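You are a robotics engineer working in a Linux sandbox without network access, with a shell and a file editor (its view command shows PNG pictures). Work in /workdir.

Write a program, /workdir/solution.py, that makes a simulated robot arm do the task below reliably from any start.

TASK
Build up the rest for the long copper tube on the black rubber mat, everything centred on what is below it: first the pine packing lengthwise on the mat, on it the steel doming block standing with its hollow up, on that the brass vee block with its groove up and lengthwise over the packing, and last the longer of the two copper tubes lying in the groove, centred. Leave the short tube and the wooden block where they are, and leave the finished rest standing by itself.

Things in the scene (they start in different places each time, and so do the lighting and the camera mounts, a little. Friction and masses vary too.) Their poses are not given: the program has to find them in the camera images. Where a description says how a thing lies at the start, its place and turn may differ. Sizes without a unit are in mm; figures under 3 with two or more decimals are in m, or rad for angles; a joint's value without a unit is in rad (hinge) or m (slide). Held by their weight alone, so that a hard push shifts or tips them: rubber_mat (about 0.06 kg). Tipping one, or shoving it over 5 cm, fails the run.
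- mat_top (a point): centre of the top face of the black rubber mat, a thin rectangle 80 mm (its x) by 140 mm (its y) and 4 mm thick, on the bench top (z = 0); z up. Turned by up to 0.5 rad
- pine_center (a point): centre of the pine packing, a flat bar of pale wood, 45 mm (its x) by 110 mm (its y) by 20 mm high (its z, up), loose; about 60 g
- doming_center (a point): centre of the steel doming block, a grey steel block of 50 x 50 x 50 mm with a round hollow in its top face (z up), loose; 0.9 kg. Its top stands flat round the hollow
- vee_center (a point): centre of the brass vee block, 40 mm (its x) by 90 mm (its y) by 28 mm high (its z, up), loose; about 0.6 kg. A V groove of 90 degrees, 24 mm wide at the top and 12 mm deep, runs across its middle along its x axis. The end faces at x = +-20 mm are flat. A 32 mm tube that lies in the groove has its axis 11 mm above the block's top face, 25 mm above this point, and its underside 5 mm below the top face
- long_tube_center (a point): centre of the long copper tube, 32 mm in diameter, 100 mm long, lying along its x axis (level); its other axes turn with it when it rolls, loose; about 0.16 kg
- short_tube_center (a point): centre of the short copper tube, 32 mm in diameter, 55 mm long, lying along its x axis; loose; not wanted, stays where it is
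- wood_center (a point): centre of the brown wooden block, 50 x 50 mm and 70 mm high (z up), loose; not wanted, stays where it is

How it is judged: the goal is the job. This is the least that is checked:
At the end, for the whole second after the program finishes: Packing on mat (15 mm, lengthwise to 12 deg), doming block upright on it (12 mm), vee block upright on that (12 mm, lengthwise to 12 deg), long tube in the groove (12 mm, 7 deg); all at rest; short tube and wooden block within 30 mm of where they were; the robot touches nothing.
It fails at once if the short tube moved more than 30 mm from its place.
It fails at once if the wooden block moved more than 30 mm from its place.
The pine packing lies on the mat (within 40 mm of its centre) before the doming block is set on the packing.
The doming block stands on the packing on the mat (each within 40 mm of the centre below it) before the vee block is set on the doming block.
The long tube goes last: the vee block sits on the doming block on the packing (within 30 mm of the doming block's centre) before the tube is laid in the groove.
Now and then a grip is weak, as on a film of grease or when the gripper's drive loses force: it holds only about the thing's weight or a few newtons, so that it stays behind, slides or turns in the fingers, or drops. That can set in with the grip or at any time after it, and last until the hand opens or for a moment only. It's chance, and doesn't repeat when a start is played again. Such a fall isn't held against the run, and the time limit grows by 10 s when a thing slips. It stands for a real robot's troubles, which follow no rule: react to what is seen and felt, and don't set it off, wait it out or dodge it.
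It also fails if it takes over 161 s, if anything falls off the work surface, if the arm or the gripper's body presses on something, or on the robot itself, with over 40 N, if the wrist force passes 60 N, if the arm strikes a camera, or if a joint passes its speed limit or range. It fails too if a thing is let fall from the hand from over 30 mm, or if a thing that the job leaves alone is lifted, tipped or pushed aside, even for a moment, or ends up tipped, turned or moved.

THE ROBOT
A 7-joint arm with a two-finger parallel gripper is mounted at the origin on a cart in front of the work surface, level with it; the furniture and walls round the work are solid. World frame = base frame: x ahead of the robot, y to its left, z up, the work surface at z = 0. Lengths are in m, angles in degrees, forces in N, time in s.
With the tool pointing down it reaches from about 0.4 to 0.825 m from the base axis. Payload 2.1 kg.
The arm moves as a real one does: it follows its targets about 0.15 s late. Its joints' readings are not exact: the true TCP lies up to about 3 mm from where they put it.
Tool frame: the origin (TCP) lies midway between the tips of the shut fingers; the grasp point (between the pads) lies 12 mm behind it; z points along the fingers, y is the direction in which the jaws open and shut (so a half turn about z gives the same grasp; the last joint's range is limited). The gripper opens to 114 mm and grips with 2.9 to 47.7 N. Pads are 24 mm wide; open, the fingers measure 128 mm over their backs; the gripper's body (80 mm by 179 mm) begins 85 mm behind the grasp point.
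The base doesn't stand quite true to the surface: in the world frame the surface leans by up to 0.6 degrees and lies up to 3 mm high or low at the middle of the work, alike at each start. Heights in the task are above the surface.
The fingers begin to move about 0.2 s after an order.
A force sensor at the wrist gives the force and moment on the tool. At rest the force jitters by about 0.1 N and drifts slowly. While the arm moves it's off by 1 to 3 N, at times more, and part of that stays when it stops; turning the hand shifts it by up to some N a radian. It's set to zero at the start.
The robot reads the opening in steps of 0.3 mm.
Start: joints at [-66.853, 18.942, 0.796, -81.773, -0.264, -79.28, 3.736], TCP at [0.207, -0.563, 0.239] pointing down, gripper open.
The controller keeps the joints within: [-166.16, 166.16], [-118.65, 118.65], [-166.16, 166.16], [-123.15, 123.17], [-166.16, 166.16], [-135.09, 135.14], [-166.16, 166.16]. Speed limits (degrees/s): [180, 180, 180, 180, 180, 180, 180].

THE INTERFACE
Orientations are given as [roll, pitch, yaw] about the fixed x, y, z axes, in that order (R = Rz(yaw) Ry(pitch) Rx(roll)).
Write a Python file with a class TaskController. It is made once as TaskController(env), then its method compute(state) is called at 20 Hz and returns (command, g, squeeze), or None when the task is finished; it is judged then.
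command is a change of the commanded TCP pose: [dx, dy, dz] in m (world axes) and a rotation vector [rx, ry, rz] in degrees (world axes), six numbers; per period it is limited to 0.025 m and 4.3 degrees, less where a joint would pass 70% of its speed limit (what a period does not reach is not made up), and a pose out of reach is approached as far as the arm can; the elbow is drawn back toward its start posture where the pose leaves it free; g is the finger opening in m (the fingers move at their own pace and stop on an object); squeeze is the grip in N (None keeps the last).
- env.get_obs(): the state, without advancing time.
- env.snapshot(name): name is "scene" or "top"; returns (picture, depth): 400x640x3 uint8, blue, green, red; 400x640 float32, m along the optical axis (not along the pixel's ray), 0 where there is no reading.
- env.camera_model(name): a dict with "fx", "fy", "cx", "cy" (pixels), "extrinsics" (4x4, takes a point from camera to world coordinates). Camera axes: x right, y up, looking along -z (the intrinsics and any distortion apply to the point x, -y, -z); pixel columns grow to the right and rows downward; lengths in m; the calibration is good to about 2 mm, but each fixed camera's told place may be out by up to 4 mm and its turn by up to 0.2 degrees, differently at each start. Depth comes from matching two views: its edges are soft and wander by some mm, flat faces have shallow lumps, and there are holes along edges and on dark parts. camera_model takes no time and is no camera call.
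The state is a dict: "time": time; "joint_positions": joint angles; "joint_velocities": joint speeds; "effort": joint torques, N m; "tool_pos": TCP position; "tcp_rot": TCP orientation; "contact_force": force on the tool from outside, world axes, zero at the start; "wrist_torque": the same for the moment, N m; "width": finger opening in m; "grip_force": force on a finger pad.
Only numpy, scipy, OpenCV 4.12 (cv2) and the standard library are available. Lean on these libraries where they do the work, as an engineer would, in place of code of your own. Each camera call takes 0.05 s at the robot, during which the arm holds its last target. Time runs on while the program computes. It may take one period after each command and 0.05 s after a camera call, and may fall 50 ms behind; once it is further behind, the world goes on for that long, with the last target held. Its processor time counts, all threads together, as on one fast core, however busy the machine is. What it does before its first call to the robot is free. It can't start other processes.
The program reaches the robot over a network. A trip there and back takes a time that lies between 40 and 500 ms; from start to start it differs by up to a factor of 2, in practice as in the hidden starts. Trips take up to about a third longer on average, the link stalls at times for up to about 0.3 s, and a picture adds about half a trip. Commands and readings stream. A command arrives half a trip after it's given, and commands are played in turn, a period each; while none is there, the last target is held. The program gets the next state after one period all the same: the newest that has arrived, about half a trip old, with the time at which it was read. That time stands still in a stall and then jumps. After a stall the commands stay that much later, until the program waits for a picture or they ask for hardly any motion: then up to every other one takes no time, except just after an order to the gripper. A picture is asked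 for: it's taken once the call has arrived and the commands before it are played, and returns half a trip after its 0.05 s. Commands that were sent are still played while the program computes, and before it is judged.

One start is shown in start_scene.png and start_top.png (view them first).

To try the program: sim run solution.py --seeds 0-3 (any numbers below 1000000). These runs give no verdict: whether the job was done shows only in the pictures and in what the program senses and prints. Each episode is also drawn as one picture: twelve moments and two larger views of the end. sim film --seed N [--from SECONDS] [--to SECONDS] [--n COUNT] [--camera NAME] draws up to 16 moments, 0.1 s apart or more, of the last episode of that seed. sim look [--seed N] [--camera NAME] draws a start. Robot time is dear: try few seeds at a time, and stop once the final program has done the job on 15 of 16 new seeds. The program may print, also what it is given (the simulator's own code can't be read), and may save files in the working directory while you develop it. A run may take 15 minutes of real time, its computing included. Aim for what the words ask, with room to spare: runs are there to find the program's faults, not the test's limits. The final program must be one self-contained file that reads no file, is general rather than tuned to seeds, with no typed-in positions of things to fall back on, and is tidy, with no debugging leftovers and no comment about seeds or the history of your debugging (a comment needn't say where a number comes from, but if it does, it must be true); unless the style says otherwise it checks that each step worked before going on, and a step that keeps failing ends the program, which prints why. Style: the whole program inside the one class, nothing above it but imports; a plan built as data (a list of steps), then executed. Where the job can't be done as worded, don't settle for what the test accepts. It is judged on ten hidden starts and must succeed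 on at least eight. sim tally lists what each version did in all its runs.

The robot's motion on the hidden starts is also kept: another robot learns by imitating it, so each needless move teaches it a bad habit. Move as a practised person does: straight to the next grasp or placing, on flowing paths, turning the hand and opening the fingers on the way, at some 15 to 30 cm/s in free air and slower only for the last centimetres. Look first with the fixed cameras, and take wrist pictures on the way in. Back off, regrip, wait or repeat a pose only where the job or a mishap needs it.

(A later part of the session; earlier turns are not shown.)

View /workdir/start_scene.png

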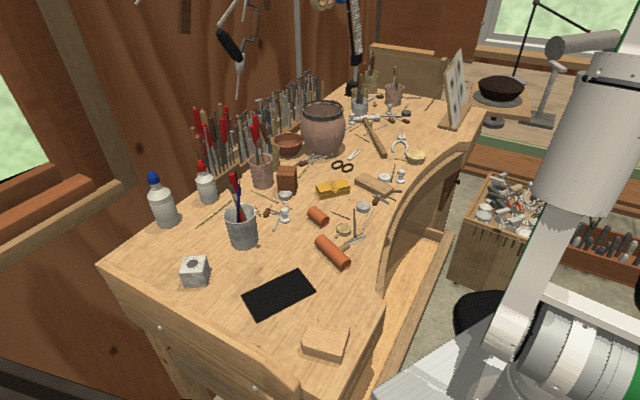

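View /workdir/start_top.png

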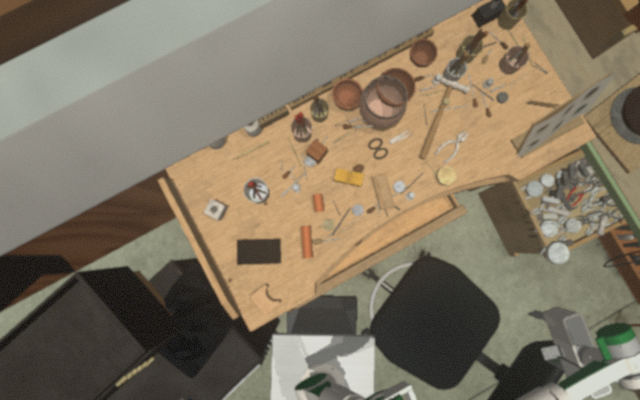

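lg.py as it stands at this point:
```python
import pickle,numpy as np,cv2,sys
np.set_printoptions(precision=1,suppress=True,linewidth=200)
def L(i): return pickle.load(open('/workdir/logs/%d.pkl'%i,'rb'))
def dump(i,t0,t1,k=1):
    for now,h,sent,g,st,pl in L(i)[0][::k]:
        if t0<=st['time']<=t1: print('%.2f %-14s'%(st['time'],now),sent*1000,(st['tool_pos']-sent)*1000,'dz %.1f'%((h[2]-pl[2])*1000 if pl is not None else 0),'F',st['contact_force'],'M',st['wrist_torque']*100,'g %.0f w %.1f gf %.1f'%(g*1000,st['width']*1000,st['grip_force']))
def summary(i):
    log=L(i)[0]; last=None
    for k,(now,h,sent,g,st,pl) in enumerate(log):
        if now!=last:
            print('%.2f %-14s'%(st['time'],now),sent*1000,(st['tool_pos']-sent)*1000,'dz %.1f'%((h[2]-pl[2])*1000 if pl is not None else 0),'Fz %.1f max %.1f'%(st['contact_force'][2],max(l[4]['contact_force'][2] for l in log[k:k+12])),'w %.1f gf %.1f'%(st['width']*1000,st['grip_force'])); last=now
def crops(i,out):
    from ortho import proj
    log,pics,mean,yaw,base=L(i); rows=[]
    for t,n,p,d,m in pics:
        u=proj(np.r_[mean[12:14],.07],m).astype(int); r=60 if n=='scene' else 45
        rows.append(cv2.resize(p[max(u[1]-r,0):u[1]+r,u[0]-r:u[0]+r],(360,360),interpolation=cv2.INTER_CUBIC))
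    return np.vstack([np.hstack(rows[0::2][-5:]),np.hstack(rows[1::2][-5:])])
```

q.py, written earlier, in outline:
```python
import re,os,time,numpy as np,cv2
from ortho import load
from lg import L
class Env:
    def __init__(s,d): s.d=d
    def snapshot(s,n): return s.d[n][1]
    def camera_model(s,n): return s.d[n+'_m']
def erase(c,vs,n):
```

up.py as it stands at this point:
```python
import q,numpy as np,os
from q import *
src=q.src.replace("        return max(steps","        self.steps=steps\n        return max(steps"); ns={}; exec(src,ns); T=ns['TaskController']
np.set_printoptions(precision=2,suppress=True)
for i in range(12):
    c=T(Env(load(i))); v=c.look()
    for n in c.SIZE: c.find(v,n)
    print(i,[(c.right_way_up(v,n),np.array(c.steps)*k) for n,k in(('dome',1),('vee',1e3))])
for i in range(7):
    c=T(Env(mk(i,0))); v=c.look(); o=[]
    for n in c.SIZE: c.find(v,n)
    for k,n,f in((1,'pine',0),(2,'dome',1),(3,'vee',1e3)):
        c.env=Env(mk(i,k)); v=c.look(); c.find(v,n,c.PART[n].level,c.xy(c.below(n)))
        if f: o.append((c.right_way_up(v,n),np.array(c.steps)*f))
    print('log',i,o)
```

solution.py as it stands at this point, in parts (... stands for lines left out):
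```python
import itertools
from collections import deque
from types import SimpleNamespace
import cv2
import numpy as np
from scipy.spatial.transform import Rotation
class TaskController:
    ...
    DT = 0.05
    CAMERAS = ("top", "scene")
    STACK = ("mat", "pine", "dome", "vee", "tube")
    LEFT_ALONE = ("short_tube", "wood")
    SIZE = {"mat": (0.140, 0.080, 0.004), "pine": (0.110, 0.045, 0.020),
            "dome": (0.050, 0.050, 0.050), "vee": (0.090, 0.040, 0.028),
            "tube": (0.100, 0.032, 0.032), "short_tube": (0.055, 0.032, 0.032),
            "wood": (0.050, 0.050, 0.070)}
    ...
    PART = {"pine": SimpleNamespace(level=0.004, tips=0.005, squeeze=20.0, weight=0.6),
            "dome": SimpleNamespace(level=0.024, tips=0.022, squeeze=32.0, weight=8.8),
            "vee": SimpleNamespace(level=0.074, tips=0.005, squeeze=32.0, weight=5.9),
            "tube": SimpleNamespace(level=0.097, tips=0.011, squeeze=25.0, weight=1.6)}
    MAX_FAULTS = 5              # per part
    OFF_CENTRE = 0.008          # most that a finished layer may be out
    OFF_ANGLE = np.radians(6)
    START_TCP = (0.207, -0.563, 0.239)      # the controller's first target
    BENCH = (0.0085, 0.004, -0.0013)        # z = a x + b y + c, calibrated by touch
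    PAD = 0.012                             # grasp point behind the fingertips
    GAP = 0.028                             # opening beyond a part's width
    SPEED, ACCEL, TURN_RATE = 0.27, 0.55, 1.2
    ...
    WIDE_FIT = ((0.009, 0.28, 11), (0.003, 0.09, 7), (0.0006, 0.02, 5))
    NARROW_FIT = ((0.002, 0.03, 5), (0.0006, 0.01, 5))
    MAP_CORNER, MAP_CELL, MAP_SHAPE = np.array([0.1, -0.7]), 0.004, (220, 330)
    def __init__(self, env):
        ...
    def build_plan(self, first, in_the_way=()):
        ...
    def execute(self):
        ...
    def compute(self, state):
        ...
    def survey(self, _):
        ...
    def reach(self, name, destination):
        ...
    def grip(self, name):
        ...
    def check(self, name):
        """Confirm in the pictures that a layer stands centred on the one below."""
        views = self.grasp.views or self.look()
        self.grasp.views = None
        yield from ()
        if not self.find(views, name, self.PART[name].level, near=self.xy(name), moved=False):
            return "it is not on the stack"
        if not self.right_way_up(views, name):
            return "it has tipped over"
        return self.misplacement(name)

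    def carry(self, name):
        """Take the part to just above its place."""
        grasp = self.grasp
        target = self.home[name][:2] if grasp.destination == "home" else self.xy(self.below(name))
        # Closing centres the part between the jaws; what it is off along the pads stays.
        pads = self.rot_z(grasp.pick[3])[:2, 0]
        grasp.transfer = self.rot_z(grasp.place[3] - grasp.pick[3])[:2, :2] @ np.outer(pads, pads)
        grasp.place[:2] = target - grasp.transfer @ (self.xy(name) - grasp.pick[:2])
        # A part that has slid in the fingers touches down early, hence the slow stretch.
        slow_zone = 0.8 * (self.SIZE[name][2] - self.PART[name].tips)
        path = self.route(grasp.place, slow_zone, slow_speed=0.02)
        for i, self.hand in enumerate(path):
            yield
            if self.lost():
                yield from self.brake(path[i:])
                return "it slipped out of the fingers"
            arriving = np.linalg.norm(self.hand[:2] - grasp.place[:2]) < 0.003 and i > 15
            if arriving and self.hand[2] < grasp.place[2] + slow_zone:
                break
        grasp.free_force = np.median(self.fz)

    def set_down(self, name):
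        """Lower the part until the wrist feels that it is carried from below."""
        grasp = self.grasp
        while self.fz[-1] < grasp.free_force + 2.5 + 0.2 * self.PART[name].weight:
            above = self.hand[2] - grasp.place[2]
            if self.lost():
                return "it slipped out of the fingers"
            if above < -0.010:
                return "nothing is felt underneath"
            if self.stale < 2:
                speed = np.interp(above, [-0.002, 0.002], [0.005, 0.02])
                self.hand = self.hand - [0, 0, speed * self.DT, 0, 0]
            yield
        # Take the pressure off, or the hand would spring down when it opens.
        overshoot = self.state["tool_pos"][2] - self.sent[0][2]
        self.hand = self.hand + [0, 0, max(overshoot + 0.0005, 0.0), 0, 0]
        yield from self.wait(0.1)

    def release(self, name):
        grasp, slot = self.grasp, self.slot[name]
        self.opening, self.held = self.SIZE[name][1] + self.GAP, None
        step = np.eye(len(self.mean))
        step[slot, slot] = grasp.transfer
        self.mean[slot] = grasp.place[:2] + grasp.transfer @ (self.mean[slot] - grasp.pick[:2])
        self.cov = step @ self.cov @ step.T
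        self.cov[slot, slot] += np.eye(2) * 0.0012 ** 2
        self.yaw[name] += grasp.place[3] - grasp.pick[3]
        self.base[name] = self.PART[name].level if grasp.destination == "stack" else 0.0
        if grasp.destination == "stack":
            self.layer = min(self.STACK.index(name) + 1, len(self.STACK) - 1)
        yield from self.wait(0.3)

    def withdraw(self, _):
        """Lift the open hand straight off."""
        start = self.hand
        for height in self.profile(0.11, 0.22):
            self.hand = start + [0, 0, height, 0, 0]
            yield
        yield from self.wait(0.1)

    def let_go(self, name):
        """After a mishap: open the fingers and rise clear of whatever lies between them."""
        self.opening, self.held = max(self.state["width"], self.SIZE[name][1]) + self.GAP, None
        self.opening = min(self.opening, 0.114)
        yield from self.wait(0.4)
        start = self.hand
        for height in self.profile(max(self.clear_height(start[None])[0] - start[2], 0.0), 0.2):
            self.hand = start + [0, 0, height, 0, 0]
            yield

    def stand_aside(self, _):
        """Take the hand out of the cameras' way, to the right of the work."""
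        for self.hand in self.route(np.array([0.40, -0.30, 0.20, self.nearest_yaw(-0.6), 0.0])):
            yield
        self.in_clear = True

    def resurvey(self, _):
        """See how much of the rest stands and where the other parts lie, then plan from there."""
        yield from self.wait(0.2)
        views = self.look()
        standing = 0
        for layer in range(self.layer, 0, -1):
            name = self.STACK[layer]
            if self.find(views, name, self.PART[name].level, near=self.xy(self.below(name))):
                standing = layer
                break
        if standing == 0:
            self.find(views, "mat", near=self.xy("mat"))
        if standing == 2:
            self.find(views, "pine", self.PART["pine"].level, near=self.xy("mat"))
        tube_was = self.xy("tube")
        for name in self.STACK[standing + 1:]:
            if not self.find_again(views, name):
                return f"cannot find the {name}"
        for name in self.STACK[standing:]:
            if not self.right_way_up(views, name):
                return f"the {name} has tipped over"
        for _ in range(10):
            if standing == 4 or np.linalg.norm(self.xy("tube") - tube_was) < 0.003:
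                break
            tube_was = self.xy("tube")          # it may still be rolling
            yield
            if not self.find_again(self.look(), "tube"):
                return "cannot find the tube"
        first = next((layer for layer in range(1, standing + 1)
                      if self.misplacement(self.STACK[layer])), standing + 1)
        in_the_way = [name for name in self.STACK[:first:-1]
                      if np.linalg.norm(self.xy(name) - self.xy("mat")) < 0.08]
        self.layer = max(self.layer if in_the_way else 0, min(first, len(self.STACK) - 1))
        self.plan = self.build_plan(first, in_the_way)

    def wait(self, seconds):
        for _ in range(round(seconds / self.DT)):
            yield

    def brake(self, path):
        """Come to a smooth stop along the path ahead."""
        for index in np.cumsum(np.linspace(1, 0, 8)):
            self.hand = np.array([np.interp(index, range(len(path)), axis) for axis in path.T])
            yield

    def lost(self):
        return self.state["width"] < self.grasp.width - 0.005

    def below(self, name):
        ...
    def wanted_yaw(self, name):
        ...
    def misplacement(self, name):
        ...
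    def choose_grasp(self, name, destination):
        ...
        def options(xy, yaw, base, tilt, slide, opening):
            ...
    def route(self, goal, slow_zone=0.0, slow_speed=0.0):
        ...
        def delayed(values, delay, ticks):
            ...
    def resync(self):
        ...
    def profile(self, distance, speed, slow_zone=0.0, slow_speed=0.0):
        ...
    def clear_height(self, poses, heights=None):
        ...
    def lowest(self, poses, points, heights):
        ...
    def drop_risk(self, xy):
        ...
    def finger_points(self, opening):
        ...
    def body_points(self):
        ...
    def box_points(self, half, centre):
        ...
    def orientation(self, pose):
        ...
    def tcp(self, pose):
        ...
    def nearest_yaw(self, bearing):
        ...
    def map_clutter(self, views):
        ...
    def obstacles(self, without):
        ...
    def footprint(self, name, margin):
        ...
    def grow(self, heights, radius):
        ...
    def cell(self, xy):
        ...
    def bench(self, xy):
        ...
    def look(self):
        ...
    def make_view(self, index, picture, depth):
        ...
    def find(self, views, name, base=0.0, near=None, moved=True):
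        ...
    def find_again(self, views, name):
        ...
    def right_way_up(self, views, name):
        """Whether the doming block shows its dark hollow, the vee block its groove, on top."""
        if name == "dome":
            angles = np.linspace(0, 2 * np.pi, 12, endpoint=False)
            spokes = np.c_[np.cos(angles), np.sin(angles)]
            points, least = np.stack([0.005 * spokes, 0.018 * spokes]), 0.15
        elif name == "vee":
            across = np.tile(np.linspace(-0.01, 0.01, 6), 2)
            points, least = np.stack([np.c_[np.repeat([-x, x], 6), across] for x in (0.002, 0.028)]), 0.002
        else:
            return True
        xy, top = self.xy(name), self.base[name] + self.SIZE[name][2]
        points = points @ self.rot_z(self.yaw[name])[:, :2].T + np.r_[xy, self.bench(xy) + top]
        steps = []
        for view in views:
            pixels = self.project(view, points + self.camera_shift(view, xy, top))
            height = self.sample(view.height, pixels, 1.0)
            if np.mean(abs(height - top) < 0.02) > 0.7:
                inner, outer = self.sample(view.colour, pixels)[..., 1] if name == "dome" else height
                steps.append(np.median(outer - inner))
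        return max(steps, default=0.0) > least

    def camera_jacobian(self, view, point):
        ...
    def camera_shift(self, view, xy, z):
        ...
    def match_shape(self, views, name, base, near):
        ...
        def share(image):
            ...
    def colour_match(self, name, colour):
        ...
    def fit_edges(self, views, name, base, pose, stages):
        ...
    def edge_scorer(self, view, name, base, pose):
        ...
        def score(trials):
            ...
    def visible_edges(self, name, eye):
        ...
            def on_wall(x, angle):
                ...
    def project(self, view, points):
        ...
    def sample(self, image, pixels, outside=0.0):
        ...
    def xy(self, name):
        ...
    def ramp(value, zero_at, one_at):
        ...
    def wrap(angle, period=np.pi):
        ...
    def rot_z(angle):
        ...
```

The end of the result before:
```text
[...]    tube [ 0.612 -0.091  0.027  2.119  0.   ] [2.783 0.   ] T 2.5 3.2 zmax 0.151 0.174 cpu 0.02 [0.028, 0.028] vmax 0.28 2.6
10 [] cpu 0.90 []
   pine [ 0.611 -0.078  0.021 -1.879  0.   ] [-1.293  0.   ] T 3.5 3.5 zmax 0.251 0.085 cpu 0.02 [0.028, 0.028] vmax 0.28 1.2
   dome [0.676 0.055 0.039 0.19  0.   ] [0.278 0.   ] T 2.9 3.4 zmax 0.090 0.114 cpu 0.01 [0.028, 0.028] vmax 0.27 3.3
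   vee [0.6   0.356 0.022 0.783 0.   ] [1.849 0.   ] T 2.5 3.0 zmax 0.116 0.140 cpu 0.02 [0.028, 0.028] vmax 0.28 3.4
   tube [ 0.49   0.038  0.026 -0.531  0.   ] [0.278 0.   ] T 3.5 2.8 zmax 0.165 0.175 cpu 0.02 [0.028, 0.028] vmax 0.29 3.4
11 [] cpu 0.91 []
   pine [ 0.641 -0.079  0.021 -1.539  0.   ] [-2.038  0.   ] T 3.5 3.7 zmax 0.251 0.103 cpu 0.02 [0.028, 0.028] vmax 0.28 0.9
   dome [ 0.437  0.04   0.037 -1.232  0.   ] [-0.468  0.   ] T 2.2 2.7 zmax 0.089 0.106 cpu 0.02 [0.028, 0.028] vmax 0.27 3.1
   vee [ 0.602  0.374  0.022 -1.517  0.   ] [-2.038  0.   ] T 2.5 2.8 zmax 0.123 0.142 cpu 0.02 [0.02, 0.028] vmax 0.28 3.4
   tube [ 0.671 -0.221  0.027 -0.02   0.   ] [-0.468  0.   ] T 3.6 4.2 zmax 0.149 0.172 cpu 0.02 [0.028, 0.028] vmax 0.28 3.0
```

```bash
cd /workdir; python3 - <<'E'
s=open('solution.py').read()
def rep(a,b):
    global s
    assert s.count(a)==1,a
    s=s.replace(a,b)
rep('''        if not self.right_way_up(views, name):
            return "it has tipped over"
''','')
rep("self.opening, self.held = self.SIZE[name][1] + self.GAP, None","self.opening, self.held = grasp.opening, None")
a=s.index('    def set_down'); b=s.index('    def release')
s=s[:a]+'''    def set_down(self, name):
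        """Lower the part until the wrist feels that it is carried from below."""
        touch = np.median(self.fz) + 2.5 + 0.2 * self.PART[name].weight
        while True:
            above = self.hand[2] - self.grasp.place[2]
            if self.lost():
                return "it slipped out of the fingers"
            if above < -0.010:
                return "nothing is felt underneath"
            if self.fz[-1] > touch:
                # Take the pressure off, or the hand would spring down when it opens.
                overshoot = max(self.state["tool_pos"][2] - self.sent[0][2] + 0.0005, 0.0)
                self.hand = self.hand + [0, 0, overshoot, 0, 0]
                expected = above + overshoot < 0.004
                yield from self.wait(0.1 if expected else 0.3)
                if expected or max(self.fz) > touch + 2.0:
                    return None
            elif self.stale < 2:
                speed = np.interp(above, [-0.002, 0.002], [0.005, 0.02])
                self.hand = self.hand - [0, 0, speed * self.DT, 0, 0]
            yield

'''+s[b:]
rep('''        grasp.free_force = np.median(self.fz)
''','')
a=s.index('    def withdraw'); b=s.index('    def stand_aside')
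s=s[:a]+'''    def withdraw(self, _):
        """Lift the open hand off the finished rest, clear of the camera's line of sight."""
        yield from self.lift(0.11)
        yield from self.wait(0.1)

    def let_go(self, _):
        """After a mishap: open the fingers and rise clear of whatever lies between them."""
        fallen = self.SIZE[self.held][2] if self.held else 0.0
        self.opening, self.held = self.grasp.opening, None
        yield from self.wait(0.3)
        yield from self.lift(self.clear_height(self.hand[None])[0] + fallen - self.hand[2])

'''+s[b:]
rep('''    def brake(self''','''    def lift(self, distance):
        start = self.hand
        for height in self.profile(distance, 0.22):
            self.hand = start + [0, 0, height, 0, 0]
            yield

    def brake(self''')
open('solution.py','w').write(s)
E
(cat solution.py tail.py inj.py; echo "INJ=dict(dome=28,tube=28)") > dev.py; sim run dev.py --seeds 8-9
(cat solution.py tail.py inj.py; echo "INJ=dict(pine=45,dome=38,vee=42)") > dev.py; sim run dev.py --seeds 10-11
```

```text
seed 8: ran (60.25 s, 1.91 s of it while the program computed)
  peaks (forces smoothed over 0.04 s; joint_speed as a share of its limit): {'wrist_N': 27.38, 'joint_speed': 0.48}
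  printed:
    log 10
    pine: 0.5 mm and 1.0 deg from its place
    inject dome 14.8
    15.2 s: set_down dome: it slipped out of the fingers
    16.4 s: resurvey dome: cannot find the pine
    pine: 1.5 mm and 0.6 deg from its place
    dome: 15.1 mm and 0.0 deg from its place
    dome: 0.8 mm and 0.0 deg from its place
    vee: 1.1 mm and 0.1 deg from its place
    inject tube 42.2
    42.9 s: set_down tube: it slipped out of the fingers
    44.1 s: resurvey tube: cannot find the pine
    pine: 2.3 mm and 0.5 deg from its place
    dome: 0.8 mm and 0.0 deg from its place
    vee: 1.7 mm and 0.1 deg from its place
    tube: 0.9 mm and 0.1 deg from its place
    58.1 s: the rest is built.
seed 9: ran (50.76 s, 1.43 s of it while the program computed)
  peaks (forces smoothed over 0.04 s; joint_speed as a share of its limit): {'wrist_N': 17.53, 'joint_speed': 0.51}
  printed:
    log 9
    pine: 1.5 mm and 0.3 deg from its place
    14.7 s: carry dome: it slipped out of the fingers
    pine: 1.6 mm and 0.3 deg from its place
    inject dome 20.2
    20.9 s: carry dome: it slipped out of the fingers
    21.8 s: resurvey dome: cannot find the dome
    pine: 1.6 mm and 0.5 deg from its place
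    dome: 2.9 mm and 0.0 deg from its place
    vee: 0.8 mm and 0.0 deg from its place
    inject tube 46.7
    47.4 s: set_down tube: it slipped out of the fingers
    pine: 1.6 mm and 0.5 deg from its place
    dome: 3.0 mm and 0.0 deg from its place
    vee: 0.8 mm and 0.0 deg from its place
    tube: 0.9 mm and 0.3 deg from its place
    48.6 s: the rest is built.
seed 8 drawn, picture: /workdir/pics/film_25_8.png
seed 9 drawn, picture: /workdir/pics/film_25_9.png
2 run
seed 10: ran (52.63 s, 2.2 s of it while the program computed)
  peaks (forces smoothed over 0.04 s; joint_speed as a share of its limit): {'wrist_N': 35.75, 'joint_speed': 0.5}
  printed:
    log 12
    inject pine 7.3
    8.2 s: set_down pine: it slipped out of the fingers
    pine: 30.1 mm and 0.6 deg from its place
    pine: 1.5 mm and 0.4 deg from its place
    inject dome 20.0
    dome: 1.7 mm and 0.0 deg from its place
    inject vee 26.6
    27.3 s: set_down vee: it slipped out of the fingers
    28.6 s: resurvey vee: cannot find the vee
    pine: 2.2 mm and 0.4 deg from its place
    dome: 15.9 mm and 0.0 deg from its place
    37.7 s: grip vee: no firm grip (28 mm, 31 N)
    39.0 s: resurvey vee: cannot find the vee
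    pine: 2.6 mm and 0.6 deg from its place
    dome: 15.1 mm and 0.0 deg from its place
    48.7 s: grip vee: no firm grip (28 mm, 31 N)
    50.3 s: resurvey vee: the vee has tipped over
    Stopped: 'resurvey vee' keeps failing (the vee has tipped over).
seed 11: ran (43.68 s, 1.13 s of it while the program computed)
  peaks (forces smoothed over 0.04 s; joint_speed as a share of its limit): {'wrist_N': 57.28, 'joint_speed': 0.39}
  printed:
    log 11
    inject pine 7.9
    8.8 s: set_down pine: it slipped out of the fingers
    pine: 42.5 mm and 18.1 deg from its place
    pine: 4.9 mm and 0.5 deg from its place
    inject dome 23.2
    dome: 0.9 mm and 0.0 deg from its place
    inject vee 29.1
    vee: 3.2 mm and 0.0 deg from its place
    tube: 0.7 mm and 0.5 deg from its place
    41.5 s: the rest is built.
seed 10 drawn, picture: /workdir/pics/film_27_10.png
seed 11 drawn, picture: /workdir/pics/film_27_11.png
2 run
```

View /workdir/pics/film_27_10.png

```bash
cd /workdir; python3 - <<'E'
from lg import *
for i in (9,10,11,12):
    log=L(i)[0]; f=np.array([l[4]['contact_force'][2] for l in log]); k=f.argmax(); print(i,log[k][0],log[k][4]['time'],f[k])
log=L(11)[0]; f=np.array([l[4]['contact_force'][2] for l in log]); t=log[f.argmax()][4]['time']; dump(11,t-1.6,t+.6)
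log=L(12)[0]; f=np.array([l[4]['contact_force'][2] for l in log]); t=log[f.argmax()][4]['time']; dump(12,t-1.,t+.6,2)
dump(9,13,14.6,2)
E
```

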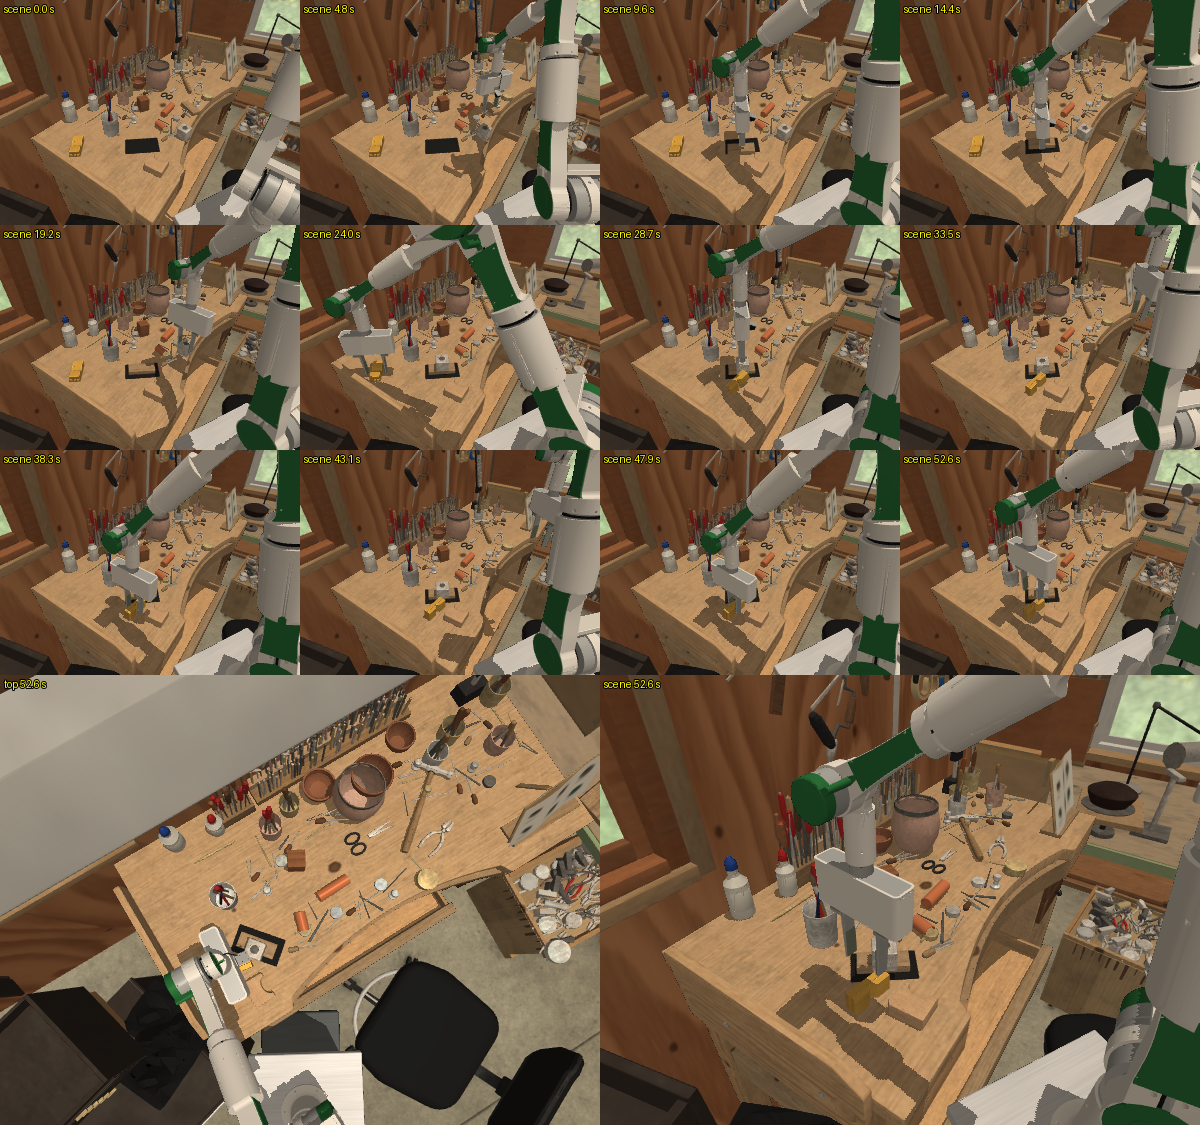

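```text
9 let_go tube 47.75 17.211202143442325
10 let_go dome 15.4917 27.923518069117012
11 let_go pine 9.7417 51.4466702424043
12 let_go pine 8.5417 35.878246133946895
8.19 carry pine     [420.8 235.3  44.4] [   8.7 -111.7   49.4] dz 32.1 F [-1.5 -0.1 -0.9] M [-1.2  4.5 -0.8] g 0 w 45.0 gf 20.0
8.22 carry pine     [421.  237.1  37.9] [   6.9 -104.9   55.8] dz 25.7 F [-1.4  0.3 -0.1] M [-2.4  2.9 -2.5] g 0 w 45.0 gf 20.0
8.28 carry pine     [421.  238.1  32.8] [  3.8 -90.7  60.4] dz 20.5 F [-0.9 -1.  -0.4] M [-2.4  4.4  0.3] g 0 w 45.0 gf 20.0
8.33 carry pine     [421.1 238.4  28.9] [  0.9 -78.1  63.2] dz 16.7 F [-1.6 -0.3 -0.6] M [-1.7  4.6 -1.2] g 0 w 45.0 gf 20.0
8.38 carry pine     [421.1 238.5  26.1] [ -0.9 -65.5  64.3] dz 13.9 F [-2.2  0.1  0.3] M [ 1.3  6.8 -2.3] g 0 w 45.0 gf 20.0
8.43 carry pine     [421.1 238.5  24.2] [ -1.  -53.7  63.7] dz 12.0 F [-2.6  0.4 -0.4] M [ 1.5  5.  -0.2] g 0 w 45.0 gf 20.0
8.49 set_down pine  [421.1 238.5  23.2] [ -0.5 -40.7  60.2] dz 11.0 F [-1.2  0.3 -0.6] M [ 3.3  4.1 -1.6] g 0 w 45.0 gf 20.0
8.53 set_down pine  [421.1 238.5  22.2] [  0.5 -32.   57. ] dz 10.0 F [-1.8  0.4 -0.6] M [ 2.9  4.7 -2.5] g 0 w 45.0 gf 3.9
8.57 set_down pine  [421.1 238.5  21.2] [  0.9 -24.8  53.2] dz 9.0 F [-1.9  0.2  0.1] M [ 1.5  4.  -1.3] g 0 w 46.8 gf 0.0
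8.63 set_down pine  [421.1 238.5  20.2] [  1.1 -16.5  46.4] dz 8.0 F [-2.   0.9  0.8] M [ 1.9  3.9 -1.3] g 0 w 47.7 gf 0.0
8.68 set_down pine  [421.1 238.5  19.2] [  1.2 -11.   40.3] dz 7.0 F [-1.6  0.8  0.2] M [-0.3  6.6 -1.1] g 0 w 47.7 gf 0.0
8.73 set_down pine  [421.1 238.5  18.2] [ 1.8 -6.  34.5] dz 6.0 F [-1.8  0.9  0. ] M [ 0.2  4.7 -1.7] g 0 w 44.1 gf 0.0
8.78 let_go pine    [421.1 238.5  18.2] [ 2.8 -1.8 28.2] dz 6.0 F [-1.7  1.1  0.9] M [ 2.9  2.5 -3.7] g 73 w 38.8 gf 0.0
8.84 let_go pine    [421.1 238.5  18.2] [ 2.8  0.3 21.3] dz 6.0 F [-2.1  0.5  0.7] M [ 1.5  4.6 -0.8] g 73 w 31.1 gf 0.0
8.88 let_go pine    [421.1 238.5  18.2] [ 2.5  0.7 17.8] dz 6.0 F [-1.   0.2  0.5] M [-0.9  4.7 -0.7] g 73 w 26.6 gf 0.0
8.94 let_go pine    [421.1 238.5  18.2] [ 1.9  0.7 12.2] dz 6.0 F [-2.   0.2  0.1] M [-1.9  4.5 -1.3] g 73 w 17.8 gf 0.0
8.97 let_go pine    [421.1 238.5  18.2] [ 1.7  0.5 10.1] dz 6.0 F [-2.   0.4 -0.1] M [ 0.4  4.9 -2.5] g 73 w 13.3 gf 0.0
9.04 let_go pine    [421.1 238.5  18.2] [ 4.9 -1.1  9.3] dz 6.0 F [-1.5 -1.2 16.4] M [-42.3 -22.1  -9. ] g 73 w 4.7 gf 8.0
9.08 let_go pine    [421.1 238.5  18.2] [ 6.3 -1.9  9.2] dz 6.0 F [-2.9  1.1 20.1] M [23.2 16.8 -0.4] g 73 w 2.1 gf 9.9
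9.12 let_go pine    [421.1 238.5  18.3] [ 6.8 -2.2  9.1] dz 6.1 F [-2.7  0.4 22.5] M [ 5.5  7.8 -1.1] g 73 w 0.9 gf 11.1
9.18 let_go pine    [421.1 238.5  18.7] [ 6.9 -2.2  8.7] dz 6.5 F [-3.2 -0.5 25.1] M [-23.3  19.3  -1.3] g 73 w 0.6 gf 12.4
9.23 let_go pine    [421.1 238.5  19.7] [ 7.  -2.2  7.6] dz 7.5 F [-5.3 -0.5 28.1] M [-22.2  64.7  -3.4] g 73 w 0.6 gf 13.9
9.28 let_go pine    [421.1 238.5  21.5] [ 7.  -2.2  5.7] dz 9.3 F [-5.9 -1.4 30.2] M [-44.9  73.6  -1.2] g 73 w 0.6 gf 14.9
9.33 let_go pine    [421.1 238.5  24.5] [ 7.  -2.2  2.8] dz 12.2 F [-6.8 -1.  31.4] M [-36.6  94.9  -3. ] g 73 w 0.6 gf 15.6
9.38 let_go pine    [421.1 238.5  28.4] [ 6.9 -2.2 -1.1] dz 16.1 F [-7.  -1.1 32.2] M [-39.  106.   -3.1] g 73 w 0.6 gf 16.0
9.43 let_go pine    [421.1 238.5  32.7] [ 5.4 -1.3 -5.5] dz 20.5 F [-9.9 -1.5 36.1] M [-60.3 149.9  -4.1] g 73 w 4.1 gf 18.0
9.48 let_go pine    [421.1 238.5  37. ] [ 3.  -0.1 -9.8] dz 24.8 F [-12.6  -1.1  38.6] M [-50.  204.5  -4.5] g 73 w 9.8 gf 19.5
9.54 let_go pine    [421.1 238.5  40.7] [ -0.3   1.6 -13.4] dz 28.5 F [-14.7   0.5  31.2] M [-11.2 231.7  -5.1] g 73 w 17.2 gf 15.8
9.57 let_go pine    [421.1 238.5  43.3] [ -2.1   2.5 -16. ] dz 31.1 F [-18.5   0.8  42.2] M [-15.7 308.7  -8.3] g 73 w 21.6 gf 21.3
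9.63 let_go pine    [421.1 238.5  44.9] [ -5.5   4.2 -17.4] dz 32.7 F [-22.6   2.5  39.9] M [  4.6 388.8 -11.6] g 73 w 29.3 gf 20.1
9.68 let_go pine    [421.1 238.5  45.7] [ -8.4   5.7 -18.2] dz 33.5 F [-26.3   2.8  46. ] M [ 12.4 463.1 -17.8] g 73 w 36.1 gf 23.2
9.74 let_go pine    [421.1 238.5  46. ] [-11.8   7.4 -18.3] dz 33.8 F [-31.2   4.7  51.4] M [ 27.1 535.  -25.5] g 73 w 43.8 gf 25.8
9.79 let_go pine    [421.1 238.5  46.1] [-11.3   8.6 -18.2] dz 33.9 F [-23.1   2.3  36.1] M [ -3.2 366.9 -29.8] g 73 w 50.6 gf 18.0
9.82 resurvey pine  [421.1 238.5  46.1] [ -8.5   8.7 -18.2] dz 33.9 F [-19.9   6.2  39.9] M [ 98.2 325.8 -17.7] g 73 w 55.1 gf 20.1
9.88 resurvey pine  [421.1 238.5  46.1] [ -8.8   9.4 -18. ] dz 33.9 F [-20.8   6.3  32. ] M [ 69.6 303.2 -20.4] g 73 w 61.9 gf 15.7
9.94 resurvey pine  [421.1 238.5  46.1] [ -1.5   5.8 -17.7] dz 33.9 F [-1.6  0.7  3.2] M [15.   3.3  0.4] g 73 w 69.9 gf 1.5
9.97 resurvey pine  [421.1 238.5  46.1] [ -0.8   2.3 -16.7] dz 33.9 F [-1.   0.4  0.5] M [-6.8  0.2 -1.5] g 73 w 71.3 gf 0.0
10.03 reach pine     [421.1 238.5  46.1] [ -1.5  -3.4 -13.9] dz 33.9 F [-1.5  0.6  0.2] M [-2.6  4.4 -2.1] g 73 w 72.5 gf 0.0
7.62 carry pine     [454.2 127.6  28.9] [ 45.1 -37.8  45.1] dz 16.8 F [ 2.2 -2.4  0. ] M [ 8.2 10.7  6.3] g 0 w 45.0 gf 20.0
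7.69 carry pine     [454.2 127.6  24.1] [ 33.6 -25.4  48.9] dz 12.1 F [ 2.9 -2.9  0. ] M [ 8.2 10.1  7.8] g 0 w 45.0 gf 20.0
7.81 set_down pine  [454.2 127.6  21.7] [ 18.6 -10.8  46.1] dz 9.7 F [ 2.7 -1.9 -0. ] M [ 6.1 10.7  7.7] g 0 w 45.0 gf 20.0
7.92 set_down pine  [454.2 127.6  19.7] [ 8.4 -2.5 38.5] dz 7.7 F [ 2.3 -3.   0.7] M [ 6.7 10.5  5.5] g 0 w 45.9 gf 0.0
8.01 set_down pine  [454.2 127.6  17.7] [ 3.1 -0.3 30.2] dz 5.7 F [ 2.1 -2.6 -0.2] M [ 6.4 11.4  7.1] g 0 w 47.7 gf 0.0
8.11 set_down pine  [454.2 127.6  15.7] [ 0.8  0.1 20.9] dz 3.7 F [ 2.  -1.6  0.1] M [ 5.  11.2  5.2] g 0 w 43.5 gf 0.0
8.22 let_go pine    [454.2 127.6  15.7] [ 0.8  0.1 12.3] dz 3.7 F [ 1.7 -2.2 -0.1] M [4.6 9.8 7. ] g 62 w 30.2 gf 0.0
8.31 let_go pine    [454.2 127.6  15.7] [ 5.2 -1.5 11.4] dz 3.7 F [ 2.7 -2.5 21.8] M [ 4.7 14.6  5.7] g 62 w 18.1 gf 10.4
8.41 let_go pine    [454.2 127.6  15.7] [ 6.5 -2.  11.4] dz 3.7 F [ 0.3 -2.7 25.8] M [-10.3  39.6   3.8] g 62 w 5.0 gf 12.8
8.52 let_go pine    [454.2 127.6  15.8] [ 8.  -2.5 11.2] dz 3.8 F [-2.  -2.6 34. ] M [ -1.3 105.3   3.8] g 62 w 0.9 gf 16.9
8.62 let_go pine    [454.2 127.6  17.2] [ 8.2 -2.6  9.8] dz 5.2 F [-3.5 -2.9 35.1] M [ -8.7 134.6   6.7] g 62 w 0.6 gf 17.4
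8.71 let_go pine    [454.2 127.6  22.1] [ 8.2 -2.6  5. ] dz 10.0 F [-3.8 -2.9 35.2] M [ -9.8 142.9   3.7] g 62 w 0.6 gf 17.5
8.82 let_go pine    [454.2 127.6  31. ] [10.4 -3.3 -3.9] dz 19.0 F [ 0.  -3.2 32.4] M [-9.5 79.1  4.7] g 62 w 5.9 gf 16.5
8.92 let_go pine    [454.2 127.6  40.5] [ 16.2  -5.5 -13.3] dz 28.5 F [ 4.3 -5.8 32.6] M [-66.   -1.7   4.5] g 62 w 18.4 gf 16.5
8.98 let_go pine    [454.2 127.6  46.6] [ 20.2  -7.  -19. ] dz 34.5 F [ 9.4 -7.2 30.2] M [-90.3 -95.7   4.9] g 62 w 27.2 gf 15.0
9.11 let_go pine    [454.2 127.6  48.7] [ 25.5  -9.  -20.4] dz 36.6 F [15.9 -8.1 19.4] M [ -99.3 -233.     1. ] g 62 w 43.8 gf 9.5
13.38 carry dome     [675.3  55.3  26.8] [ 0.4 -2.5 -0.6] dz -22.2 F [-2.   1.6 -0.7] M [-30.2  -0.1  -1.4] g 0 w 50.0 gf 31.8
13.48 carry dome     [675.3  55.3  28.2] [ 0.3 -2.3 -2.1] dz -20.7 F [-2.   1.8  0.3] M [-25.    0.2  -1.6] g 0 w 49.7 gf 32.0
13.60 carry dome     [675.3  55.3  33.3] [ 0.3 -2.3 -7.1] dz -15.7 F [-1.9  1.6  0.5] M [-23.9  -0.6  -3.1] g 0 w 49.7 gf 32.0
13.69 carry dome     [675.3  55.3  43.5] [  0.3  -2.3 -17.4] dz -5.5 F [-1.6  1.6 -0.2] M [-20.4  -4.2  -2.6] g 0 w 49.7 gf 32.0
13.79 carry dome     [675.1  55.4  58.2] [  0.5  -2.3 -32. ] dz 9.2 F [-0.9  1.4 -1. ] M [-19.9 -17.8  -4. ] g 0 w 49.7 gf 32.0
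13.89 carry dome     [673.3  55.9  73.7] [  0.8  -2.  -47.5] dz 24.7 F [-0.7  1.7 -3.3] M [-27.1 -32.2  -3.2] g 0 w 49.7 gf 32.0
13.99 carry dome     [667.7  57.4  85.7] [  2.3  -0.9 -57.6] dz 36.7 F [-2.3  3.1 -7.4] M [-11.2   0.5  -3.2] g 0 w 49.7 gf 32.0
14.07 carry dome     [657.   60.5  92.4] [ 13.   -2.9 -55.2] dz 43.5 F [-2.6  2.9 -6.6] M [-17.1   0.3  -2.6] g 0 w 49.7 gf 32.0
14.19 carry dome     [641.1  65.5  94.9] [ 31.5  -7.4 -38.1] dz 45.9 F [-2.4  2.4 -1.3] M [-10.2   0.3  -3.7] g 0 w 45.3 gf 0.0
14.29 carry dome     [622.   72.2  95.2] [ 52.1 -14.2 -19.2] dz 46.3 F [-1.9  2.7  0.1] M [-1.6 -2.5 -3.5] g 0 w 18.4 gf 0.0
14.40 carry dome     [607.1  77.9  95.2] [ 61.8 -19.9  -5.5] dz 46.3 F [-0.6  2.4  0.4] M [-0.4 -4.5 -2.6] g 0 w 2.1 gf 0.0
14.48 carry dome     [598.5  81.4  95.2] [ 59.4 -21.7  -1. ] dz 46.3 F [-1.8  2.6  0. ] M [-4.9 -0.9 -3.7] g 0 w 0.6 gf 0.0
14.57 carry dome     [596.8  82.1  95.2] [ 46.1 -17.    1.1] dz 46.3 F [-1.1  2.6 -0.2] M [-1.7 -0.6 -3.8] g 0 w 0.6 gf 0.0
```

```bash
cd /workdir; python3 - <<'E'
s=open('solution.py').read()
def rep(a,b):
    global s
    assert s.count(a)==1,a
    s=s.replace(a,b)
rep('''            if self.lost():
                return "it slipped out of the fingers"
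            if above''','''            if self.lost():
                self.recoil(0.003)
                return "it slipped out of the fingers"
            if above''')
rep('''                overshoot = max(self.state["tool_pos"][2] - self.sent[0][2] + 0.0005, 0.0)
                self.hand = self.hand + [0, 0, overshoot, 0, 0]
                expected = above + overshoot < 0.004
''','''                self.recoil(0.0005)
                expected = self.hand[2] < self.grasp.place[2] + 0.004
''')
a=s.index('    def let_go'); b=s.index('    def stand_aside')
s=s[:a]+'''    def let_go(self, _):
        """After a mishap: open the fingers and rise clear of whatever lies between them."""
        empty = self.held and self.lost()
        part_height = self.SIZE[self.held][2] if self.held else 0.0
        self.opening, self.held = self.grasp.opening, None
        if not empty:
            yield from self.wait(0.3)
        yield from self.lift(self.clear_height(self.hand[None])[0] + part_height - self.hand[2])

'''+s[b:]
a=s.index('    def brake'); b=s.index('    def lost')
s=s[:a]+'''    def recoil(self, extra):
        """Take back the descent that the arm has not made yet, and `extra` more."""
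        pending = self.state["tool_pos"][2] - self.sent[0][2]
        self.hand = self.hand + [0, 0, np.clip(pending + extra, 0.0, 0.024), 0, 0]

    def brake(self, path):
        """Come to a smooth stop along the path ahead, without going any lower."""
        self.recoil(0.0)
        path = np.c_[path[:, :2], np.maximum(path[:, 2], self.hand[2]), path[:, 3:]]
        for index in np.cumsum(np.linspace(0.8, 0, 6)):
            self.hand = np.array([np.interp(index, range(len(path)), axis) for axis in path.T])
            yield

'''+s[b:]
rep("self.grasp.width - 0.005","self.grasp.width - 0.004")
rep('''            if np.mean(abs(height - top) < 0.02) > 0.7:
''','''            # A vee block on its side stands taller, and its groove shows from above as well.
            too_tall = name == "vee" and np.median(height[1]) > top + 0.008
            if np.mean(abs(height - top) < 0.02) > 0.7 and not too_tall:
''')
open('solution.py','w').write(s)
E
python3 - <<'E'
from q import *
c=T(Env(mk(12,0))); v=c.look()
for n in c.SIZE: c.find(v,n)
for k in range(4,len(L(12)[1])//2):
    c.env=Env(mk(12,k)); v=c.look(); f=c.find_again(v,'vee'); print(k,f,c.xy('vee'),f and c.right_way_up(v,'vee'))
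E
python3 up.py | grep -c False; (cat solution.py tail.py inj.py; echo "INJ=dict(pine=45,tube=34)") > dev.py; sim run dev.py --seeds 11; sed -n 1,330p solution.py
```

```text
4 False [0.6 0.4] False
5 True [0.4 0.2] False
6 False [0.4 0.2] False
7 True [0.4 0.2] False
8 False [0.4 0.2] False
0
seed 11: ran (55.06 s, 1.48 s of it while the program computed)
  peaks (forces smoothed over 0.04 s; joint_speed as a share of its limit): {'wrist_N': 24.65, 'joint_speed': 0.39}
  printed:
    log 13
    inject pine 7.8
    8.7 s: set_down pine: it slipped out of the fingers
    pine: 37.9 mm and 34.0 deg from its place
    15.3 s: grip pine: no firm grip (52 mm, 17 N)
    pine: 22.6 mm and 16.8 deg from its place
    pine: 4.2 mm and 0.8 deg from its place
    dome: 0.2 mm and 0.0 deg from its place
    vee: 1.4 mm and 0.0 deg from its place
    inject tube 42.1
    43.1 s: carry tube: it slipped out of the fingers
    pine: 4.2 mm and 0.8 deg from its place
    dome: 0.3 mm and 0.0 deg from its place
    vee: 1.4 mm and 0.9 deg from its place
    tube: 1.5 mm and 0.5 deg from its place
    52.9 s: the rest is built.
seed 11 drawn, picture: /workdir/pics/film_28_11.png
1 run
import itertools
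from collections import deque
from types import SimpleNamespace

import cv2
import numpy as np
from scipy.spatial.transform import Rotation


class TaskController:
    """Stacks pine packing, doming block, vee block and long tube on the rubber mat.

    Things are found by matching their shape and colour in both fixed cameras. A Kalman filter
    holds their places together with the cameras' mounting errors, which it learns from seeing
    the parts that the arm has put down. The plan is a list of steps; a step that fails returns
    the reason, and the plan is then built anew from a fresh look at the bench.

    A hand pose is (x, y, z, yaw, tilt): the grasp point, the turn about the vertical and the
    lean about the jaw axis. A thing's x axis is its length. Units are m, rad, N and s.
    """

    DT = 0.05
    CAMERAS = ("top", "scene")
    STACK = ("mat", "pine", "dome", "vee", "tube")
    LEFT_ALONE = ("short_tube", "wood")
    SIZE = {"mat": (0.140, 0.080, 0.004), "pine": (0.110, 0.045, 0.020),
            "dome": (0.050, 0.050, 0.050), "vee": (0.090, 0.040, 0.028),
            "tube": (0.100, 0.032, 0.032), "short_tube": (0.055, 0.032, 0.032),
            "wood": (0.050, 0.050, 0.070)}
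    # level: underside above the bench in the finished rest; tips: fingertips above the underside
    PART = {"pine": SimpleNamespace(level=0.004, tips=0.005, squeeze=20.0, weight=0.6),
            "dome": SimpleNamespace(level=0.024, tips=0.022, squeeze=32.0, weight=8.8),
            "vee": SimpleNamespace(level=0.074, tips=0.005, squeeze=32.0, weight=5.9),
            "tube": SimpleNamespace(level=0.097, tips=0.011, squeeze=25.0, weight=1.6)}
    MAX_FAULTS = 5              # per part
    OFF_CENTRE = 0.008          # most that a finished layer may be out
    OFF_ANGLE = np.radians(6)

    START_TCP = (0.207, -0.563, 0.239)      # the controller's first target
    BENCH = (0.0085, 0.004, -0.0013)        # z = a x + b y + c, calibrated by touch
    PAD = 0.012                             # grasp point behind the fingertips
    GAP = 0.028                             # opening beyond a part's width
    SPEED, ACCEL, TURN_RATE = 0.27, 0.55, 1.2
    # Stages of an edge fit: (shift, turn, trials per axis)
    WIDE_FIT = ((0.009, 0.28, 11), (0.003, 0.09, 7), (0.0006, 0.02, 5))
    NARROW_FIT = ((0.002, 0.03, 5), (0.0006, 0.01, 5))
    MAP_CORNER, MAP_CELL, MAP_SHAPE = np.array([0.1, -0.7]), 0.004, (220, 330)

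    def __init__(self, env):
        self.env = env
        self.script = None
        self.state = None
        self.stale = 0                      # periods since the last new reading
        self.fz = deque(maxlen=12)
        self.hand = None                    # commanded hand pose
        self.sent = None                    # commanded TCP position and orientation
        self.opening, self.squeeze = 0.114, 20.0
        self.grasp = None
        self.held = None
        self.in_clear = True                # the arm hides nothing from the cameras
        self.plan = []
        self.layer = 1                      # index in STACK of the part being worked on
        self.clutter = self.edge_distance = None
        self.yaw, self.base, self.home = {}, dict.fromkeys(self.SIZE, 0.0), {}
        # Filter state: shift and turn of each camera, then x and y of each thing.
        self.slot = {name: slice(12 + 2 * i, 14 + 2 * i) for i, name in enumerate(self.SIZE)}
        sigma = ([0.0025] * 3 + [0.0017] * 3) * 2 + [1.0] * (2 * len(self.SIZE))
        self.mean, self.cov = np.zeros(len(sigma)), np.diag(np.square(sigma))

    # ------------------------------------------------------------------ plan and execution

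    def build_plan(self, first, in_the_way=()):
        """Steps that clear parts off the mat, then build the rest from layer `first` up."""
        plan = []
        for name in in_the_way:
            plan += [("reach", name, "home"), ("grip", name), ("carry", name),
                     ("set_down", name), ("release", name)]
        for layer in range(first, len(self.STACK)):
            name = self.STACK[layer]
            plan += [("reach", name, "stack"), ("grip", name)]
            if layer > first:
                plan += [("check", self.STACK[layer - 1])]
            plan += [("carry", name), ("set_down", name), ("release", name)]
        if plan:
            plan += [("withdraw", "tube"), ("check", "tube")]
        return plan

    def execute(self):
        self.plan = [("survey", "mat")] + self.build_plan(1)
        faults = dict.fromkeys(self.STACK, 0)
        while self.plan:
            action, name, *args = self.plan.pop(0)
            fault = yield from getattr(self, action)(name, *args)
            if not fault:
                continue
            print(f"{self.state['time']:.1f} s: {action} {name}: {fault}")
            faults[name] += 1
            if faults[name] > self.MAX_FAULTS:
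                print(f"Stopped: '{action} {name}' keeps failing ({fault}).")
                return
            if action == "survey":
                self.plan.insert(0, (action, name))
            elif action == "resurvey":
                self.plan = [("stand_aside", name), ("resurvey", name)]
            else:
                self.plan = [("let_go", name), ("resurvey", name)]
        print(f"{self.state['time']:.1f} s: the rest is built.")

    def compute(self, state):
        fresh = self.state is None or state["time"] > self.state["time"]
        self.stale = 0 if fresh else self.stale + 1
        self.state = state
        if fresh:
            self.fz.append(state["contact_force"][2])
        if self.script is None:
            self.hand = np.r_[self.START_TCP, np.radians(state["tcp_rot"][2]), 0.0]
            self.hand[2] += self.PAD
            self.sent = self.tcp(self.hand)
            self.script = self.execute()
        try:
            next(self.script)
        except StopIteration:
            return None
        position, rotation = self.tcp(self.hand)
        turn = (rotation * self.sent[1].inv()).as_rotvec(degrees=True)
        command = np.r_[position - self.sent[0], turn]
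        self.sent = position, rotation
        return command, self.opening, self.squeeze

    # ------------------------------------------------------------------ steps

    def survey(self, _):
        """Find everything on the bench and map what the hand has to clear."""
        views = self.look()
        for name in self.SIZE:
            if not self.find(views, name) and name in self.STACK:
                yield
                return f"cannot find the {name}"
        self.home = {name: np.r_[self.xy(name), self.yaw[name]] for name in self.PART}
        self.map_clutter(views)

    def reach(self, name, destination):
        """Bring the open fingers down around a part."""
        self.grasp, self.in_clear = self.choose_grasp(name, destination), False
        pick, opening = self.grasp.pick, self.grasp.opening
        # Where something lies under the fingers, they go down slowly enough to stop on it.
        crowding = self.lowest(pick[None], self.finger_points(opening), self.obstacles(name))[0] - pick[2]
        slow_zone, slow_speed = (min(crowding, 0.07), 0.02) if crowding > 0.008 else (0.008, 0.05)
        path = self.route(pick, slow_zone, slow_speed)
        free_force = np.median(self.fz)
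        for self.hand in path:
            distance = np.linalg.norm(self.hand[:2] - pick[:2])
            if distance < 0.003 or np.linalg.norm(self.hand[:2] - path[0, :2]) > 0.015:
                self.opening = opening
            yield
            if distance > 0.003 or self.hand[2] > pick[2] + slow_zone + 0.02:
                free_force = np.median(self.fz)
            elif self.fz[-1] > free_force + 7:
                self.hand = self.hand + [0, 0, 0.02, 0, 0]
                return "the fingers ran into something"

    def grip(self, name):
        """Close on a part; the layer below is photographed while the fingers move."""
        self.opening, self.squeeze = 0.0, self.PART[name].squeeze
        yield from self.wait(0.1)
        if self.plan[0][0] == "check":
            self.grasp.views = self.look()
        width = self.SIZE[name][1]
        for _ in range(30):
            yield
            if abs(self.state["width"] - width) < 0.003 \
                    and self.state["grip_force"] > 0.7 * self.squeeze:
                self.grasp.width = self.state["width"]
                self.held = name
                return None
        return (f"no firm grip ({self.state['width'] * 1000:.0f} mm, "
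                f"{self.state['grip_force']:.0f} N)")

    def check(self, name):
        """Confirm in the pictures that a layer stands centred on the one below."""
        views = self.grasp.views or self.look()
        self.grasp.views = None
        yield from ()
        if not self.find(views, name, self.PART[name].level, near=self.xy(name), moved=False):
            return "it is not on the stack"
        return self.misplacement(name)

    def carry(self, name):
        """Take the part to just above its place."""
        grasp = self.grasp
        target = self.home[name][:2] if grasp.destination == "home" else self.xy(self.below(name))
        # Closing centres the part between the jaws; what it is off along the pads stays.
        pads = self.rot_z(grasp.pick[3])[:2, 0]
        grasp.transfer = self.rot_z(grasp.place[3] - grasp.pick[3])[:2, :2] @ np.outer(pads, pads)
        grasp.place[:2] = target - grasp.transfer @ (self.xy(name) - grasp.pick[:2])
        # A part that has slid in the fingers touches down early, hence the slow stretch.
        slow_zone = 0.8 * (self.SIZE[name][2] - self.PART[name].tips)
        path = self.route(grasp.place, slow_zone, slow_speed=0.02)
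        for i, self.hand in enumerate(path):
            yield
            if self.lost():
                yield from self.brake(path[i:])
                return "it slipped out of the fingers"
            arriving = np.linalg.norm(self.hand[:2] - grasp.place[:2]) < 0.003 and i > 15
            if arriving and self.hand[2] < grasp.place[2] + slow_zone:
                break

    def set_down(self, name):
        """Lower the part until the wrist feels that it is carried from below."""
        touch = np.median(self.fz) + 2.5 + 0.2 * self.PART[name].weight
        while True:
            above = self.hand[2] - self.grasp.place[2]
            if self.lost():
                self.recoil(0.003)
                return "it slipped out of the fingers"
            if above < -0.010:
                return "nothing is felt underneath"
            if self.fz[-1] > touch:
                # Take the pressure off, or the hand would spring down when it opens.
                self.recoil(0.0005)
                expected = self.hand[2] < self.grasp.place[2] + 0.004
                yield from self.wait(0.1 if expected else 0.3)
                if expected or max(self.fz) > touch + 2.0:
                    return None
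            elif self.stale < 2:
                speed = np.interp(above, [-0.002, 0.002], [0.005, 0.02])
                self.hand = self.hand - [0, 0, speed * self.DT, 0, 0]
            yield

    def release(self, name):
        grasp, slot = self.grasp, self.slot[name]
        self.opening, self.held = grasp.opening, None
        step = np.eye(len(self.mean))
        step[slot, slot] = grasp.transfer
        self.mean[slot] = grasp.place[:2] + grasp.transfer @ (self.mean[slot] - grasp.pick[:2])
        self.cov = step @ self.cov @ step.T
        self.cov[slot, slot] += np.eye(2) * 0.0012 ** 2
        self.yaw[name] += grasp.place[3] - grasp.pick[3]
        self.base[name] = self.PART[name].level if grasp.destination == "stack" else 0.0
        if grasp.destination == "stack":
            self.layer = min(self.STACK.index(name) + 1, len(self.STACK) - 1)
        yield from self.wait(0.3)

    def withdraw(self, _):
        """Lift the open hand off the finished rest, clear of the camera's line of sight."""
        yield from self.lift(0.11)
        yield from self.wait(0.1)

    def let_go(self, _):
        """After a mishap: open the fingers and rise clear of whatever lies between them."""
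        empty = self.held and self.lost()
        part_height = self.SIZE[self.held][2] if self.held else 0.0
        self.opening, self.held = self.grasp.opening, None
        if not empty:
            yield from self.wait(0.3)
        yield from self.lift(self.clear_height(self.hand[None])[0] + part_height - self.hand[2])

    def stand_aside(self, _):
        """Take the hand out of the cameras' way, to the right of the work."""
        for self.hand in self.route(np.array([0.40, -0.30, 0.20, self.nearest_yaw(-0.6), 0.0])):
            yield
        self.in_clear = True

    def resurvey(self, _):
        """See how much of the rest stands and where the other parts lie, then plan from there."""
        yield from self.wait(0.2)
        views = self.look()
        standing = 0
        for layer in range(self.layer, 0, -1):
            name = self.STACK[layer]
            if self.find(views, name, self.PART[name].level, near=self.xy(self.below(name))):
                standing = layer
                break
        if standing == 0:
            self.find(views, "mat", near=self.xy("mat"))
        if standing == 2:
            self.find(views, "pine", self.PART["pine"].level, near=self.xy("mat"))
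        tube_was = self.xy("tube")
        for name in self.STACK[standing + 1:]:
            if not self.find_again(views, name):
                return f"cannot find the {name}"
        for name in self.STACK[standing:]:
            if not self.right_way_up(views, name):
                return f"the {name} has tipped over"
        for _ in range(10):
            if standing == 4 or np.linalg.norm(self.xy("tube") - tube_was) < 0.003:
                break
            tube_was = self.xy("tube")          # it may still be rolling
            yield
            if not self.find_again(self.look(), "tube"):
                return "cannot find the tube"
        first = next((layer for layer in range(1, standing + 1)
                      if self.misplacement(self.STACK[layer])), standing + 1)
        in_the_way = [name for name in self.STACK[:first:-1]
                      if np.linalg.norm(self.xy(name) - self.xy("mat")) < 0.08]
        self.layer = max(self.layer if in_the_way else 0, min(first, len(self.STACK) - 1))
        self.plan = self.build_plan(first, in_the_way)

    def wait(self, seconds):
        for _ in range(round(seconds / self.DT)):
            yield

    def lift(self, distance):
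        start = self.hand
        for height in self.profile(distance, 0.22):
            self.hand = start + [0, 0, height, 0, 0]
            yield

    def recoil(self, extra):
        """Take back the descent that the arm has not made yet, and `extra` more."""
        pending = self.state["tool_pos"][2] - self.sent[0][2]
        self.hand = self.hand + [0, 0, np.clip(pending + extra, 0.0, 0.024), 0, 0]

    def brake(self, path):
        """Come to a smooth stop along the path ahead, without going any lower."""
        self.recoil(0.0)
        path = np.c_[path[:, :2], np.maximum(path[:, 2], self.hand[2]), path[:, 3:]]
        for index in np.cumsum(np.linspace(0.8, 0, 6)):
            self.hand = np.array([np.interp(index, range(len(path)), axis) for axis in path.T])
            yield

    def lost(self):
        return self.state["width"] < self.grasp.width - 0.004

    def below(self, name):
        return self.STACK[self.STACK.index(name) - 1]

    def wanted_yaw(self, name):
        if name == "tube":
            return self.yaw["vee"] + np.pi / 2
```

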